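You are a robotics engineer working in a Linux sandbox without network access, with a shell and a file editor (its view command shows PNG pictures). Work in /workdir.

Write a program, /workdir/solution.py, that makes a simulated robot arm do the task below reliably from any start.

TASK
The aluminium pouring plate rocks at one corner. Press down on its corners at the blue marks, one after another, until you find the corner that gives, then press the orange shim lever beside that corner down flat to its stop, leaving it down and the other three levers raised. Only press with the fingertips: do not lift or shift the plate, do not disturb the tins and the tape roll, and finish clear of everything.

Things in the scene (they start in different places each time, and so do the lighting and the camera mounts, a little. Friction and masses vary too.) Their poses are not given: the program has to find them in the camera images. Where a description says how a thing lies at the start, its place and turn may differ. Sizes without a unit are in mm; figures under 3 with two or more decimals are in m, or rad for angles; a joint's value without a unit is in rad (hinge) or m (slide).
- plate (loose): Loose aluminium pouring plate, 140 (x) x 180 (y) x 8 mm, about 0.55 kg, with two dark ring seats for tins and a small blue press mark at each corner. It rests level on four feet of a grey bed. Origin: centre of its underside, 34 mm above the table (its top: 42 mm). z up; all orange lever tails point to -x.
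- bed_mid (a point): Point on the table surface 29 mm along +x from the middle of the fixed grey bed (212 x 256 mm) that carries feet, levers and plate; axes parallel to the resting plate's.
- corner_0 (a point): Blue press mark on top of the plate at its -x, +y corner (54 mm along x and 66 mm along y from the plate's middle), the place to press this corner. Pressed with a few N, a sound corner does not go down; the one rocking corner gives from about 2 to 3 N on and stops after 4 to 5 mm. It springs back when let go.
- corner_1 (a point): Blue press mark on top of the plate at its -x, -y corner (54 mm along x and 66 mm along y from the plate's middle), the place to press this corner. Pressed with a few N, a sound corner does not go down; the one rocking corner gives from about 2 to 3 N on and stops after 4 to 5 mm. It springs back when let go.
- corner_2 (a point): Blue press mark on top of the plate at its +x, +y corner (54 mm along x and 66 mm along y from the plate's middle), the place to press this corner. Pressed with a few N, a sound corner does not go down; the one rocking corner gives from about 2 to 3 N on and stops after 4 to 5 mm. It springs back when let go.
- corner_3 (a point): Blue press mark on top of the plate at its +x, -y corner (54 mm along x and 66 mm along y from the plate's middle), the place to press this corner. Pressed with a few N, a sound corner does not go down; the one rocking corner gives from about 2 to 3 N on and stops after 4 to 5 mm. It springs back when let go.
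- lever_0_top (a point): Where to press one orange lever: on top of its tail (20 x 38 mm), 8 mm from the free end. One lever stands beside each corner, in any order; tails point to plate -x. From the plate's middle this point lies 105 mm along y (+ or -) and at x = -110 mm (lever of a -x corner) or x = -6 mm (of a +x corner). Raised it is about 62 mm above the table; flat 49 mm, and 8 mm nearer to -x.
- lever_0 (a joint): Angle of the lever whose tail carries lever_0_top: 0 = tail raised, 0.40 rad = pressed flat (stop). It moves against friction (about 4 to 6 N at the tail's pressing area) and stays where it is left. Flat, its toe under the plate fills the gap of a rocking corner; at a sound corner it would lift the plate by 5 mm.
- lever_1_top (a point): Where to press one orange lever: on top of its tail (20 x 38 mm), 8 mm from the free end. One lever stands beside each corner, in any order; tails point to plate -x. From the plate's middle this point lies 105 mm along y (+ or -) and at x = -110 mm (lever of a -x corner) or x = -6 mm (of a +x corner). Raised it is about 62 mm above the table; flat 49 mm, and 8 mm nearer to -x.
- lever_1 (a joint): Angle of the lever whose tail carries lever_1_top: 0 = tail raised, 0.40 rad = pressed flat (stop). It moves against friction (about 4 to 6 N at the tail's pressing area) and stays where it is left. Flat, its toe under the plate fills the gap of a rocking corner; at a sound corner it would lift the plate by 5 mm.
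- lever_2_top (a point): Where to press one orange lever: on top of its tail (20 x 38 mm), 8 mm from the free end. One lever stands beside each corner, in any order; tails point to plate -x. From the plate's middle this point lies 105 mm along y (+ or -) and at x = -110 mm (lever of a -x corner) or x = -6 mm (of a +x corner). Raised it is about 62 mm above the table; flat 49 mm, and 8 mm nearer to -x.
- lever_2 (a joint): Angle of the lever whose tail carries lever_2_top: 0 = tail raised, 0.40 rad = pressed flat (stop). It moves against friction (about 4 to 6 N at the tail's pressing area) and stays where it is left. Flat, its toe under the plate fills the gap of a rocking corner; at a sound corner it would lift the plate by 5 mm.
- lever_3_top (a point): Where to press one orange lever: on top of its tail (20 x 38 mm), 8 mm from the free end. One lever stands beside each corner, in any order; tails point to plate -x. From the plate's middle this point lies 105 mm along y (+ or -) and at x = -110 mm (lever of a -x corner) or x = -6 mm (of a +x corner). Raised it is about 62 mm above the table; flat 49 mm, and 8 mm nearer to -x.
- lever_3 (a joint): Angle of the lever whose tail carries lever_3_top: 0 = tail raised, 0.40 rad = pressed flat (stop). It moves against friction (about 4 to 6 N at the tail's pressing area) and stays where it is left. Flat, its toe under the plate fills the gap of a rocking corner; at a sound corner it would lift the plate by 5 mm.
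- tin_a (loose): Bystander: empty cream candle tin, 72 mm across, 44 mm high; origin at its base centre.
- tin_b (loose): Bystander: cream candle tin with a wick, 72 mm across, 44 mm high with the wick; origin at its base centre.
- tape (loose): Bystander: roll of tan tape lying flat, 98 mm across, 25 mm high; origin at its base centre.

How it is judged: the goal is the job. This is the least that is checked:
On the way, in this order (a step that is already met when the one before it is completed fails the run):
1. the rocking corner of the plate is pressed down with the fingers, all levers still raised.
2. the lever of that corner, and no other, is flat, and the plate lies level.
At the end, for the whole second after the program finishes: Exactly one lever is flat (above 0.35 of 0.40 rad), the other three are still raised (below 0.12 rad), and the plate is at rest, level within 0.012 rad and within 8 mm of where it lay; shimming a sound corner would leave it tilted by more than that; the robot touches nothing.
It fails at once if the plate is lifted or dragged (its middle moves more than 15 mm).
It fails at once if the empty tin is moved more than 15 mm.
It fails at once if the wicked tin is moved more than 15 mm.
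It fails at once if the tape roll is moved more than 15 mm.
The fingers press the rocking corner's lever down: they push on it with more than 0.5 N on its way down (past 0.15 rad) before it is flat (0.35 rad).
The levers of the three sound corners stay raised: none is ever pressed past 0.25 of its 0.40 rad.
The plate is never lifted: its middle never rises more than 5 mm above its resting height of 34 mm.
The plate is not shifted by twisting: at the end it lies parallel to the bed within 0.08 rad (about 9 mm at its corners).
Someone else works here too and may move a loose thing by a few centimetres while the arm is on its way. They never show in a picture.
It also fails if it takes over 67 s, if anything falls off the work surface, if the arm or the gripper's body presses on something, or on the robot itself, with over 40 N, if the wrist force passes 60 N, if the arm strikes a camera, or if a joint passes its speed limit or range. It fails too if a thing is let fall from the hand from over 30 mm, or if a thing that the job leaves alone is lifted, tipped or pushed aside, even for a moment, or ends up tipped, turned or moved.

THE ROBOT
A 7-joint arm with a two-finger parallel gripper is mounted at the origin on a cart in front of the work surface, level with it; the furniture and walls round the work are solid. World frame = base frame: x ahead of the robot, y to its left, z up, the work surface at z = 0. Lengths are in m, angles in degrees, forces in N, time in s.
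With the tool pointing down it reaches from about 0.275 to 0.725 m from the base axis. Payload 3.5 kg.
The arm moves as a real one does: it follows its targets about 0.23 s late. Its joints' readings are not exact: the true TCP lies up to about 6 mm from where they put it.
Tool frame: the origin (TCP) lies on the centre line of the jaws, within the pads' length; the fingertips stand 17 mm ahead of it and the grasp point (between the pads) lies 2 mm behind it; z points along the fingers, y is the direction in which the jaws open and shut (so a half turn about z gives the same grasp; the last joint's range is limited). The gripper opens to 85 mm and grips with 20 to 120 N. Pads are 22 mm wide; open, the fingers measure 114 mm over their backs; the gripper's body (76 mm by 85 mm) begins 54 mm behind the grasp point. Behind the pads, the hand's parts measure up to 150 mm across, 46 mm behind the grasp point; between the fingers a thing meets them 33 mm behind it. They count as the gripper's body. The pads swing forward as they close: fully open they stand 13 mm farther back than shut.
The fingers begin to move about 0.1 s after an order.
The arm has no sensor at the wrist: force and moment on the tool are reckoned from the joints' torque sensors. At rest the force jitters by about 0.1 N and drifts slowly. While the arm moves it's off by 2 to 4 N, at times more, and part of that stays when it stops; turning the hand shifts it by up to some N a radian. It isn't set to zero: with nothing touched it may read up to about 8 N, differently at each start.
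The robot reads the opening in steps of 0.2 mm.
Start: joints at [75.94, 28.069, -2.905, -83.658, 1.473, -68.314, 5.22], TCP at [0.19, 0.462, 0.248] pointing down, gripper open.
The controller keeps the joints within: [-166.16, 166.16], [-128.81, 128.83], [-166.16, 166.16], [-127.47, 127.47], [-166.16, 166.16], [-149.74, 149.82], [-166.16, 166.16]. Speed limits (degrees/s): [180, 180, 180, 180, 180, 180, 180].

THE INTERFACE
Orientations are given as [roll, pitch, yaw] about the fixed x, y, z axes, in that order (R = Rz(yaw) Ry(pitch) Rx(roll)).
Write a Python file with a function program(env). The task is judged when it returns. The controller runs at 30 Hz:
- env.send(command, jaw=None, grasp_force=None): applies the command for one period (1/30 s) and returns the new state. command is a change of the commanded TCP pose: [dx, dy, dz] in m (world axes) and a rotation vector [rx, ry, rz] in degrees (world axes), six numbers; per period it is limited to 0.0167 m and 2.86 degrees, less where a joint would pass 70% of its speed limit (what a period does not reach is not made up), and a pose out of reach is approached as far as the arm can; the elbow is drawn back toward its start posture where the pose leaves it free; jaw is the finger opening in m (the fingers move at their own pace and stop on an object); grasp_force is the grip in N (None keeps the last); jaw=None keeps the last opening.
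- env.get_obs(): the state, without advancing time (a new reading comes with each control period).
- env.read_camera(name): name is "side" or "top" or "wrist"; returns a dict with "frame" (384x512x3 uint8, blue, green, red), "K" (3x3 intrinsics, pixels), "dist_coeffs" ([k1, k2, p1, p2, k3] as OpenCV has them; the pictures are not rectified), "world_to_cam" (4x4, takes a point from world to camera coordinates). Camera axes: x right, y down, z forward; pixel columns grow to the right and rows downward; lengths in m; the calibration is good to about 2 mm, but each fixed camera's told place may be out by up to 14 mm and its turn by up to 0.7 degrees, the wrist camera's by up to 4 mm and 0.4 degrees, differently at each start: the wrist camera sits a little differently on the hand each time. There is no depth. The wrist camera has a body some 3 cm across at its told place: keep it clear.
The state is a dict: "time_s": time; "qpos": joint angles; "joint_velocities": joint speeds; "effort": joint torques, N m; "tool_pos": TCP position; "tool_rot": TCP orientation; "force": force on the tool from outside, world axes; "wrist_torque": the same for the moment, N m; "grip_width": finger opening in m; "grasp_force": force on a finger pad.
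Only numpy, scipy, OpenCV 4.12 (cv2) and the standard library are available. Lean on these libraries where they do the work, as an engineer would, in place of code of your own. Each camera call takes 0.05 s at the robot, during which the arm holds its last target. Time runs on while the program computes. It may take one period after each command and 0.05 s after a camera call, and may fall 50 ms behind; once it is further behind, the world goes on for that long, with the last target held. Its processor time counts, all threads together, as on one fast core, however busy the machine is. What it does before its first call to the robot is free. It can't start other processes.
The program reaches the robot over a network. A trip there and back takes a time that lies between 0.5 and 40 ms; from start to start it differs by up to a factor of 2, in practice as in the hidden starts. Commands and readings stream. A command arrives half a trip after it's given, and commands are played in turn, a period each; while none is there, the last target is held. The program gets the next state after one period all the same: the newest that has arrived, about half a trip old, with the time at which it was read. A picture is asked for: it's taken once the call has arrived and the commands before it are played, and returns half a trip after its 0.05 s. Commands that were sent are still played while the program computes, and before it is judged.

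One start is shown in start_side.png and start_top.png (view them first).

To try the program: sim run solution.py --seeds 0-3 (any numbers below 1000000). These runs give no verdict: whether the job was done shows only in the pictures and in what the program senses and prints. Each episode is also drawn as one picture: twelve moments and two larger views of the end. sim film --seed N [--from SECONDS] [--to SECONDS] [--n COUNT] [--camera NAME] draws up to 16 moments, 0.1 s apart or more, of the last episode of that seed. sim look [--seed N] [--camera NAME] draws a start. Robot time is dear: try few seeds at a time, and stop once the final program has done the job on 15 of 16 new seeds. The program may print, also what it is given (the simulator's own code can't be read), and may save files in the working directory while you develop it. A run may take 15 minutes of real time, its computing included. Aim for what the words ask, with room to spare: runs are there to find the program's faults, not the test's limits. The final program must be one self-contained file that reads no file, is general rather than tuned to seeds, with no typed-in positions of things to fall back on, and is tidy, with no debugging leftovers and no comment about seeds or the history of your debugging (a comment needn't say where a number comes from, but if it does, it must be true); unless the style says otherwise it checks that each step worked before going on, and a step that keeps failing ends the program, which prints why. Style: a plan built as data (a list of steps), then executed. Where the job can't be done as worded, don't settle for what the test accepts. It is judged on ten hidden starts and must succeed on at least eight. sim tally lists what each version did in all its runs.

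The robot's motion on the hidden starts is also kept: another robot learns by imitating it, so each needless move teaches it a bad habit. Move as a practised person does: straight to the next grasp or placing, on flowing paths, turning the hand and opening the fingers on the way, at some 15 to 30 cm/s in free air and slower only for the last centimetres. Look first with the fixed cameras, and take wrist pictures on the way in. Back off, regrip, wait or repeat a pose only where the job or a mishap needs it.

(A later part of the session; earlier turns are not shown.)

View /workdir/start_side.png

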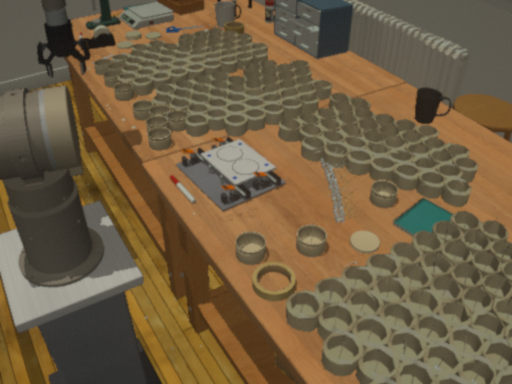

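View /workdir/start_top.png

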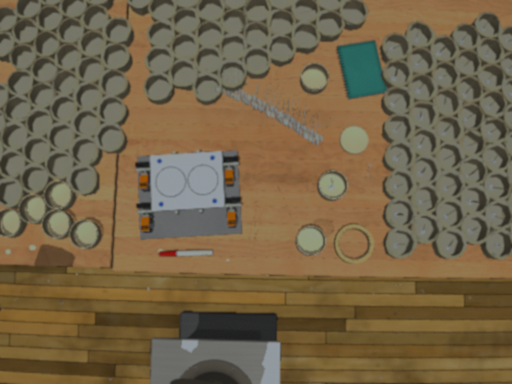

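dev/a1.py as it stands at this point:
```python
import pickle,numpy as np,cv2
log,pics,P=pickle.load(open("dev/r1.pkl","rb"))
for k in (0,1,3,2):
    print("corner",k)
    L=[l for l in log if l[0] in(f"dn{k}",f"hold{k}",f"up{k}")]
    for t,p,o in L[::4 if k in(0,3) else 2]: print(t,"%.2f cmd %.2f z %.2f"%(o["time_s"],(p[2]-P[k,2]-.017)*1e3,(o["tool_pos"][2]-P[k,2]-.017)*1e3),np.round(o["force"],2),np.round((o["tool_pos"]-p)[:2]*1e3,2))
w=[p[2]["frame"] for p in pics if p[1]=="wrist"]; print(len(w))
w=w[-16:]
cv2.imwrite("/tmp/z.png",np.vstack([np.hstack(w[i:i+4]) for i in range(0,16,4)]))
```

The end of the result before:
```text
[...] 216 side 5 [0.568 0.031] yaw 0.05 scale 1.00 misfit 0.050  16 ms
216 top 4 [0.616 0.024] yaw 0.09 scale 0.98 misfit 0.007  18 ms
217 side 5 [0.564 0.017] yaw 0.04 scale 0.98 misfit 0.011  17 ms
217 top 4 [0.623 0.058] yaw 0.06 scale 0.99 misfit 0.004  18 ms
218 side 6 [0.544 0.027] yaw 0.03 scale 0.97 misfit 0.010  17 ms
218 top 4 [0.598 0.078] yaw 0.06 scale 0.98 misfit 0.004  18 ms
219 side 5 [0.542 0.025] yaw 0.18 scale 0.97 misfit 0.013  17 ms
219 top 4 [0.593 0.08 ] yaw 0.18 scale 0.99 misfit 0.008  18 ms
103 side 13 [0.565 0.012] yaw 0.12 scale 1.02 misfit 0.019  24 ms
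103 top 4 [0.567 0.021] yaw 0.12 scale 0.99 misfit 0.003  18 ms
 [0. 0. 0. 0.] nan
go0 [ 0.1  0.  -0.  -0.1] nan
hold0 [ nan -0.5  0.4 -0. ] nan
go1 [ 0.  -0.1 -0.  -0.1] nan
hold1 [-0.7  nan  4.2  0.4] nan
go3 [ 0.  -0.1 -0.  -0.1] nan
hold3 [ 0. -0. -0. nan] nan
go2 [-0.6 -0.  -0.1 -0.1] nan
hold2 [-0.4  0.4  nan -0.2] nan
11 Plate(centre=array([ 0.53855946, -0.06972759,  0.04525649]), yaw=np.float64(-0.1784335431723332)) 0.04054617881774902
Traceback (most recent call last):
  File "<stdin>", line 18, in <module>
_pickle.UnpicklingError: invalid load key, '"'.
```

```bash
cd /workdir; sim run solution.py --seeds 205-206; sim run solution.py --seeds 215; sim run solution.py --seeds 300-304
```

```text
seed 205: ran (17.57 s)
  peaks (forces smoothed over 0.04 s; joint_speed as a share of its limit): {'wrist_N': 17.46, 'joint_speed': 0.26}
  printed:
    corner 3: stop at 43.6 mm, 0.0 N before it, opposite corner up 0.2 mm
    corner 1: stop at 43.3 mm, 0.2 N before it, opposite corner up 0.2 mm
    corner 0: stop at 43.4 mm, -1.1 N before it, opposite corner up -0.2 mm
    corner 2: stop at 39.3 mm, 1.7 N before it, opposite corner up 5.4 mm
    corner 2 rocks
    lever 2: stop +0.0 mm from its flat height
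    plate level: 4 marks seen within 0.5 mm of their rest
    done
seed 206: ran (15.02 s)
  peaks (forces smoothed over 0.04 s; joint_speed as a share of its limit): {'wrist_N': 17.49, 'joint_speed': 0.3}
  printed:
    corner 3: stop at 43.8 mm, -0.3 N before it, opposite corner up 0.1 mm
    corner 1: stop at 43.5 mm, -0.0 N before it, opposite corner up 0.6 mm
    corner 0: stop at 39.7 mm, 2.8 N before it, opposite corner up 4.7 mm
    corner 0 rocks
    lever 0: stop -0.3 mm from its flat height
    plate level: 4 marks seen within 0.1 mm of their rest
    done
seed 205 drawn, picture: /workdir/pics/film_12_205.png
seed 206 drawn, picture: /workdir/pics/film_12_206.png
2 run
seed 215: ran (10.71 s)
  peaks (forces smoothed over 0.04 s; joint_speed as a share of its limit): {'wrist_N': 17.0, 'joint_speed': 0.2}
  printed:
    corner 3: stop at 39.6 mm, 2.8 N before it, opposite corner up 4.2 mm
    corner 3 rocks
    lever 3: stop -0.6 mm from its flat height
    plate level: 3 marks seen within 0.0 mm of their rest
    done
seed 215 drawn, picture: /workdir/pics/film_13_215.png
1 run
seed 300: ran (15.55 s)
  peaks (forces smoothed over 0.04 s; joint_speed as a share of its limit): {'wrist_N': 19.65, 'joint_speed': 0.26}
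  printed:
    corner 3: stop at 43.6 mm, 0.1 N before it, opposite corner up 0.1 mm
    corner 1: stop at 43.3 mm, -0.3 N before it, opposite corner up 0.2 mm
    corner 0: stop at 39.3 mm, 3.1 N before it, opposite corner up 4.1 mm
    corner 0 rocks
    lever 0: stop -0.5 mm from its flat height
    plate level: 4 marks seen within 0.0 mm of their rest
    done
seed 301: ran (17.13 s)
  peaks (forces smoothed over 0.04 s; joint_speed as a share of its limit): {'wrist_N': 15.56, 'joint_speed': 0.29}
  printed:
    corner 3: stop at 43.8 mm, 0.1 N before it, opposite corner up -0.0 mm
    corner 1: stop at 43.5 mm, 0.2 N before it, opposite corner up nan mm
    corner 0: stop at 43.5 mm, -0.4 N before it, opposite corner up -0.0 mm
    corner 2: stop at 39.6 mm, 2.6 N before it, opposite corner up 5.0 mm
    corner 2 rocks
    lever 2: stop -0.0 mm from its flat height
    plate level: 4 marks seen within 0.2 mm of their rest
    done
seed 302: ran (11.01 s)
  peaks (forces smoothed over 0.04 s; joint_speed as a share of its limit): {'wrist_N': 17.74, 'joint_speed': 0.2}
  printed:
    corner 3: stop at 39.6 mm, 3.1 N before it, opposite corner up 4.1 mm
    corner 3 rocks
    lever 3: stop -0.9 mm from its flat height
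    plate level: 4 marks seen within 0.3 mm of their rest
    done
seed 303: ran (13.1 s)
  peaks (forces smoothed over 0.04 s; joint_speed as a share of its limit): {'wrist_N': 22.12, 'joint_speed': 0.26}
  printed:
    corner 3: stop at 43.7 mm, -0.6 N before it, opposite corner up -0.6 mm
    corner 1: stop at 39.4 mm, 2.0 N before it, opposite corner up nan mm
    corner 1 rocks
    lever 1: stop -0.7 mm from its flat height
    plate level: 3 marks seen within 0.1 mm of their rest
    done
seed 304: ran (10.72 s)
  peaks (forces smoothed over 0.04 s; joint_speed as a share of its limit): {'wrist_N': 17.08, 'joint_speed': 0.2}
  printed:
    corner 3: stop at 39.5 mm, 1.7 N before it, opposite corner up 4.9 mm
    corner 3 rocks
    lever 3: stop -0.6 mm from its flat height
    plate level: 4 marks seen within 0.4 mm of their rest
    done
seed 300 drawn, picture: /workdir/pics/film_18_300.png
seed 301 drawn, picture: /workdir/pics/film_18_301.png
seed 302 drawn, picture: /workdir/pics/film_18_302.png
seed 303 drawn, picture: /workdir/pics/film_18_303.png
seed 304 drawn, picture: /workdir/pics/film_18_304.png
5 run
```

```bash
cd /workdir; sim run solution.py --seeds 305-312; sim tally; python3 - <<'E'
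import cv2,glob,numpy as np
T=[]
for s in [205,206,215,*range(300,313)]:
    im=cv2.imread(glob.glob(f"pics/film_*_{s}.png")[0])
    a=cv2.resize(im[70:175,95:235],(304,228),interpolation=2); b=cv2.resize(im[520:625,995:1135],(304,228),interpolation=2)
    t=np.hstack([a,b,cv2.resize(im[675:,:600],(304,228),interpolation=3)]); cv2.putText(t,str(s),(5,220),0,.7,(255,255,255),2); T.append(t)
cv2.imwrite("/tmp/z.png",np.vstack([np.hstack(T[i:i+2]) for i in range(0,16,2)]))
E
```

View /tmp/z.png

```bash
cd /workdir; sed -n 1,165p solution.py
```

```text
seed 305: ran (12.75 s)
  peaks (forces smoothed over 0.04 s; joint_speed as a share of its limit): {'wrist_N': 20.24, 'joint_speed': 0.27}
  printed:
    corner 3: stop at 43.7 mm, 0.6 N before it, opposite corner up -0.1 mm
    corner 1: stop at 39.3 mm, 3.3 N before it, opposite corner up nan mm
    corner 1 rocks
    lever 1: stop -0.7 mm from its flat height
    plate level: 4 marks seen within 0.6 mm of their rest
    done
seed 306: ran (10.78 s)
  peaks (forces smoothed over 0.04 s; joint_speed as a share of its limit): {'wrist_N': 16.06, 'joint_speed': 0.19}
  printed:
    corner 3: stop at 39.6 mm, 2.4 N before it, opposite corner up 4.4 mm
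    corner 3 rocks
    lever 3: stop -0.6 mm from its flat height
    plate level: 4 marks seen within 0.2 mm of their rest
    done
seed 307: ran (15.07 s)
  peaks (forces smoothed over 0.04 s; joint_speed as a share of its limit): {'wrist_N': 20.17, 'joint_speed': 0.28}
  printed:
    corner 3: stop at 43.8 mm, -0.0 N before it, opposite corner up -0.0 mm
    corner 1: stop at 43.4 mm, 0.3 N before it, opposite corner up nan mm
    corner 0: stop at 39.6 mm, 3.2 N before it, opposite corner up 4.2 mm
    corner 0 rocks
    lever 0: stop -0.6 mm from its flat height
    plate level: 4 marks seen within 0.1 mm of their rest
    done
seed 308: ran (10.98 s)
  peaks (forces smoothed over 0.04 s; joint_speed as a share of its limit): {'wrist_N': 16.58, 'joint_speed': 0.2}
  printed:
    corner 3: stop at 39.5 mm, 2.4 N before it, opposite corner up 4.8 mm
    corner 3 rocks
    lever 3: stop -0.5 mm from its flat height
    plate level: 4 marks seen within 0.4 mm of their rest
    done
seed 309: ran (12.82 s)
  peaks (forces smoothed over 0.04 s; joint_speed as a share of its limit): {'wrist_N': 21.01, 'joint_speed': 0.27}
  printed:
    corner 3: stop at 43.7 mm, 0.5 N before it, opposite corner up -0.0 mm
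    corner 1: stop at 39.4 mm, 3.2 N before it, opposite corner up nan mm
    corner 1 rocks
    lever 1: stop -0.7 mm from its flat height
    plate level: 4 marks seen within 0.3 mm of their rest
    done
seed 310: ran (13.02 s)
  peaks (forces smoothed over 0.04 s; joint_speed as a share of its limit): {'wrist_N': 19.77, 'joint_speed': 0.27}
  printed:
    corner 3: stop at 43.7 mm, -0.4 N before it, opposite corner up 0.0 mm
    corner 1: stop at 39.4 mm, 2.4 N before it, opposite corner up nan mm
    corner 1 rocks
    lever 1: stop -0.6 mm from its flat height
    plate level: 4 marks seen within 0.3 mm of their rest
    done
seed 311: ran (10.32 s)
  peaks (forces smoothed over 0.04 s; joint_speed as a share of its limit): {'wrist_N': 15.7, 'joint_speed': 0.23}
  printed:
    corner 3: stop at 39.6 mm, 2.6 N before it, opposite corner up 4.4 mm
    corner 3 rocks
    lever 3: stop -0.6 mm from its flat height
    plate level: 4 marks seen within 0.5 mm of their rest
    done
seed 312: ran (11.25 s)
  peaks (forces smoothed over 0.04 s; joint_speed as a share of its limit): {'wrist_N': 17.67, 'joint_speed': 0.22}
  printed:
    corner 3: stop at 39.3 mm, 2.8 N before it, opposite corner up 4.6 mm
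    corner 3 rocks
    lever 3: stop -0.5 mm from its flat height
    plate level: 3 marks seen within 0.2 mm of their rest
    done
seed 305 drawn, picture: /workdir/pics/film_26_305.png
seed 306 drawn, picture: /workdir/pics/film_26_306.png
seed 307 drawn, picture: /workdir/pics/film_26_307.png
seed 308 drawn, picture: /workdir/pics/film_26_308.png
seed 309 drawn, picture: /workdir/pics/film_26_309.png
seed 310 drawn, picture: /workdir/pics/film_26_310.png
seed 311 drawn, picture: /workdir/pics/film_26_311.png
seed 312 drawn, picture: /workdir/pics/film_26_312.png
8 run
version 1, dev/p0.py: 1 runs, on seeds 0; peak wrist force 0 N, highest fall 0 mm, largest shift of a thing to be left alone 0 mm
version 2, dev/p1.py: 1 runs, on seeds 0; peak wrist force 30 N, highest fall 0 mm, largest shift of a thing to be left alone 0 mm
version 3, dev/logged.py: 2 runs, on seeds 0-1; peak wrist force 20 N, highest fall 0 mm, largest shift of a thing to be left alone 0 mm
version 4, solution.py: 6 runs, on seeds 100-105; peak wrist force 20 N, highest fall 0 mm, largest shift of a thing to be left alone 0 mm
version 5, solution.py as it stands: 16 runs, on seeds 205-206,215,300-312; peak wrist force 22 N, highest fall 0 mm, largest shift of a thing to be left alone 0 mm
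```

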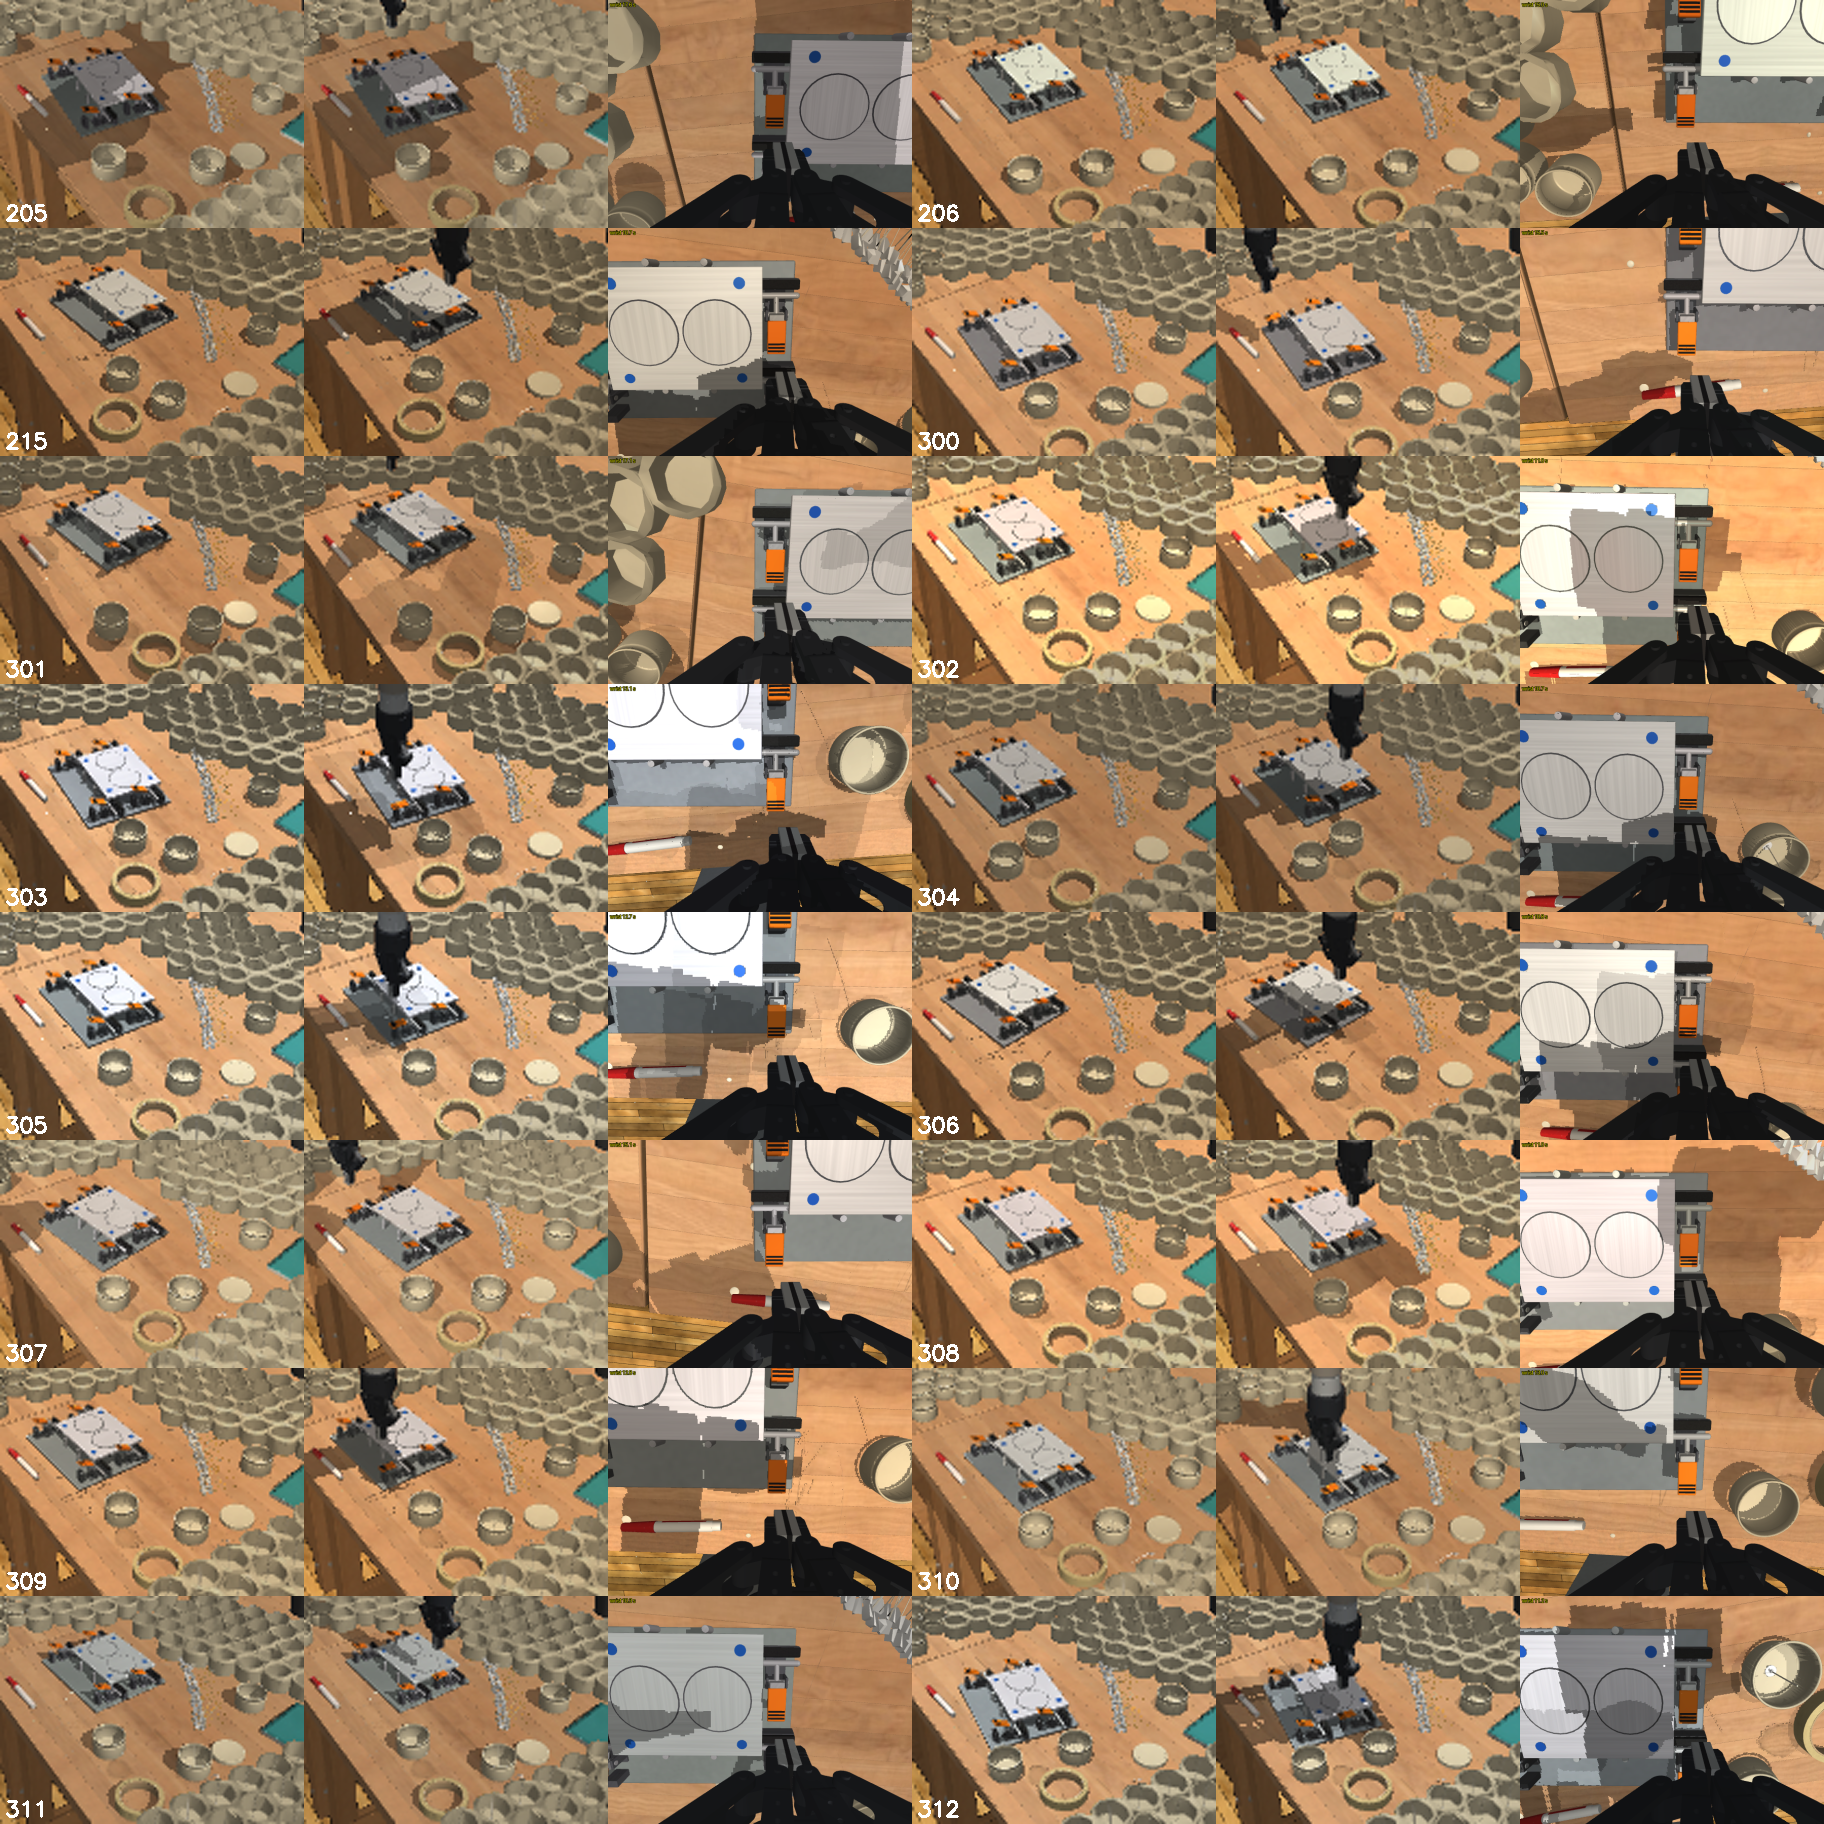

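```text
"""Find the rocking corner of the pouring plate by pressing, then press its shim lever flat.

The fixed cameras find the plate and a wrist picture taken on the way in refines its pose.
The shut fingertips then press the marks in turn. A corner counts as rocking on two or more
of these signs: it resists softly before it stops, the side camera sees the opposite corner
rise, it stops lower than another corner did (one sign for each such corner).

Lengths are in m, forces in N, angles in rad. Positions of the arm are those of its fingertips.
"""
from dataclasses import dataclass
from typing import Callable

import cv2
import numpy as np
from scipy import ndimage
from scipy.interpolate import BPoly
from scipy.optimize import least_squares
from scipy.spatial.distance import cdist, pdist
from scipy.spatial.transform import Rotation

UP = np.array([0.0, 0.0, 1.0])

# Plate and levers, in the plate's frame (origin in the middle of its top face).
PLATE_TOP = 0.042
MARKS = np.array([[-0.054, 0.066, 0], [-0.054, -0.066, 0], [0.054, 0.066, 0], [0.054, -0.066, 0]])
OPPOSITE = (3, 2, 1, 0)
ROCKING_TRAVEL = 0.0045
LEVER_TOPS = np.array([[-0.110, 0.105, 0.020], [-0.110, -0.105, 0.020],
                       [-0.006, 0.105, 0.020], [-0.006, -0.105, 0.020]])
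LEVER_FLAT = 0.007                                  # height of a flat tail
TAIL_END_RAISED = 0.023                             # height of a raised tail's free end
TAIL_OVERHANG = 0.008                               # from the pressing point to the free end
TAIL_END_RADIUS = 0.046                             # from the hinge to the free end
TOP_TO_HINGE = np.array([0.028, 0.0, -0.0262])      # follows from the raised and flat points

# Cameras: width in pixels of a patch that is well larger than a mark.
SURROUND = {"top": 11, "side": 9, "wrist": 45}

# Arm.
PERIOD = 1 / 30
TIP_AHEAD = 0.017
GRIP = 40.0
TRAVEL_SPEED = 0.28
LEVER_SPEED = 0.025
TOUCH_SPEED = 0.006
ACCELERATION = 0.7

# Approach and judgement.
CORNER_ORDER = (3, 1, 0, 2)     # the way in to the first leads over the plate
VIEW_HEIGHT = 0.155             # from here the wrist camera sees all four marks
CLEAR_HEIGHT = 0.085
HOVER_SEEN = 0.010              # above a plate whose height is known from pictures only
HOVER_FELT = 0.0055             # above a plate whose height has been felt
CORNER_FORCES = (5.5, 12.0)     # a press ends at the first if stalled, at the second in any case
LEVER_FORCES = (10.0, 22.0)
SOFT_FORCE = 1.5
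MIN_GIVE = 0.0024


class StepFailed(Exception):
    """A step's check did not pass."""


# ---------------------------------------------------------------- seeing

@dataclass
class Plate:
    centre: np.ndarray
    yaw: float

    def to_world(self, points):
        return Rotation.from_euler("z", self.yaw).apply(points) + self.centre


class Picture:
    """A camera frame, its calibration, and the centres of the blue spots in it."""

    def __init__(self, env, camera):
        shot = env.read_camera(camera)
        self.frame = shot["frame"].astype(np.float32)
        self.K = np.asarray(shot["K"], float)
        self.distortion = np.asarray(shot["dist_coeffs"], float)
        self.world_to_cam = np.asarray(shot["world_to_cam"], float)
        self.spots = self._blue_spots(SURROUND[camera])

    def _blue_spots(self, surround):
        blue, green, red = cv2.split(self.frame)
        blueness = (blue - np.maximum(green, red)) / (blue + 20)    # much the same in shadow
        # Taking off the surround's blueness cancels colour casts and glare.
        levels = np.clip(255 * (blueness + 0.1), 0, 255).astype(np.uint8)
        contrast = cv2.subtract(levels, cv2.medianBlur(levels, surround)) / np.float32(255)
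        _, _, boxes, _ = cv2.connectedComponentsWithStats(np.uint8((contrast > 0.14) & (blueness > 0.06)))
        rows, columns = blueness.shape
        spots = []
        for x, y, width, height, area in boxes[1:]:
            left, top, right, bottom = x - 2, y - 2, x + width + 2, y + height + 2
            if area < 3 or left < 0 or top < 0 or right > columns or bottom > rows:
                continue
            weights = np.clip(contrast[top:bottom, left:right] - 0.06, 0, None)
            row, column = ndimage.center_of_mass(weights)
            spots.append((left + column, top + row))
        return np.array(spots).reshape(-1, 2)

    def project(self, points):
        local = np.atleast_2d(points) @ self.world_to_cam[:3, :3].T + self.world_to_cam[:3, 3]
        return cv2.projectPoints(local, np.zeros(3), np.zeros(3), self.K, self.distortion)[0][:, 0]

    def spots_at_height(self, z):
        cam_to_world = np.linalg.inv(self.world_to_cam)
        flat = cv2.undistortPoints(self.spots[:, None], self.K, self.distortion)[:, 0]
        rays = np.c_[flat, np.ones(len(flat))] @ cam_to_world[:3, :3].T
        return cam_to_world[:3, 3] + rays * (z - cam_to_world[2, 3]) / rays[:, 2:]

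    def orangeness(self, points):
        colours = [cv2.getRectSubPix(self.frame, (3, 3), tuple(pixel)) for pixel in self.project(points)]
        blue, _, red = np.reshape(colours, (-1, 3)).T
        return np.mean((red - blue) / (red + 20))

    def find_plate(self, known_yaw=None):
        """Return the plate's pose and the pixels of its marks, in the order of MARKS."""
        if len(self.spots) < 4:
            raise StepFailed("fewer than four blue marks are in view")
        points = self.spots_at_height(PLATE_TOP)
        matches = []
        short_sides = np.abs(cdist(points, points) - np.linalg.norm(MARKS[2] - MARKS[0])) < 0.015
        for first, second in points[np.argwhere(short_sides)]:
            side = second - first
            yaw = np.arctan2(side[1], side[0])
            nearest = cdist(Plate(first, yaw).to_world(MARKS - MARKS[0]), points).argmin(axis=1)
            scales = pdist(points[nearest]) / pdist(MARKS)
            matches.append((np.ptp(scales), Plate(points[nearest].mean(axis=0), yaw), self.spots[nearest]))
        least_misfit = min([0.08, *(match[0] for match in matches)])
        candidates = [match[1:] for match in matches if np.isclose(match[0], least_misfit)]
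        if not candidates:
            raise StepFailed("the blue spots in view do not form the plate's rectangle")
        # The marks look alike after a half turn: an earlier view decides, or else the levers.
        if known_yaw is not None:
            return max(candidates, key=lambda found: np.cos(found[0].yaw - known_yaw))
        tails = LEVER_TOPS + [0.014, 0, -0.006]
        return max(candidates, key=lambda found: self.orangeness(found[0].to_world(tails)))

    def fit_plate(self, known_yaw):
        """Return the plate's pose from a close view, its height included."""
        guess, pixels = self.find_plate(known_yaw)
        fit = least_squares(lambda p: (self.project(Plate(p[:3], p[3]).to_world(MARKS)) - pixels).ravel(),
                            np.r_[guess.centre, guess.yaw])
        if np.abs(fit.fun).max() > 3.0:
            raise StepFailed("the marks do not fit a level plate")
        return Plate(fit.x[:3], fit.x[3])

    def rise(self, point, pixel_at_rest):
        """How far the mark at a point has risen since it was seen at rest; NaN if it is hidden."""
        shifts = self.spots - pixel_at_rest
        shifts = shifts[np.linalg.norm(shifts, axis=1) < 4.0]
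        if len(shifts) != 1:
            return np.nan
        low, high = self.project([point, point + 0.001 * UP])
        return 0.001 * (shifts[0] @ (high - low)) / np.sum((high - low) ** 2)


# ---------------------------------------------------------------- moving

class Arm:
    """Moves the shut fingertips, pointing down."""
```

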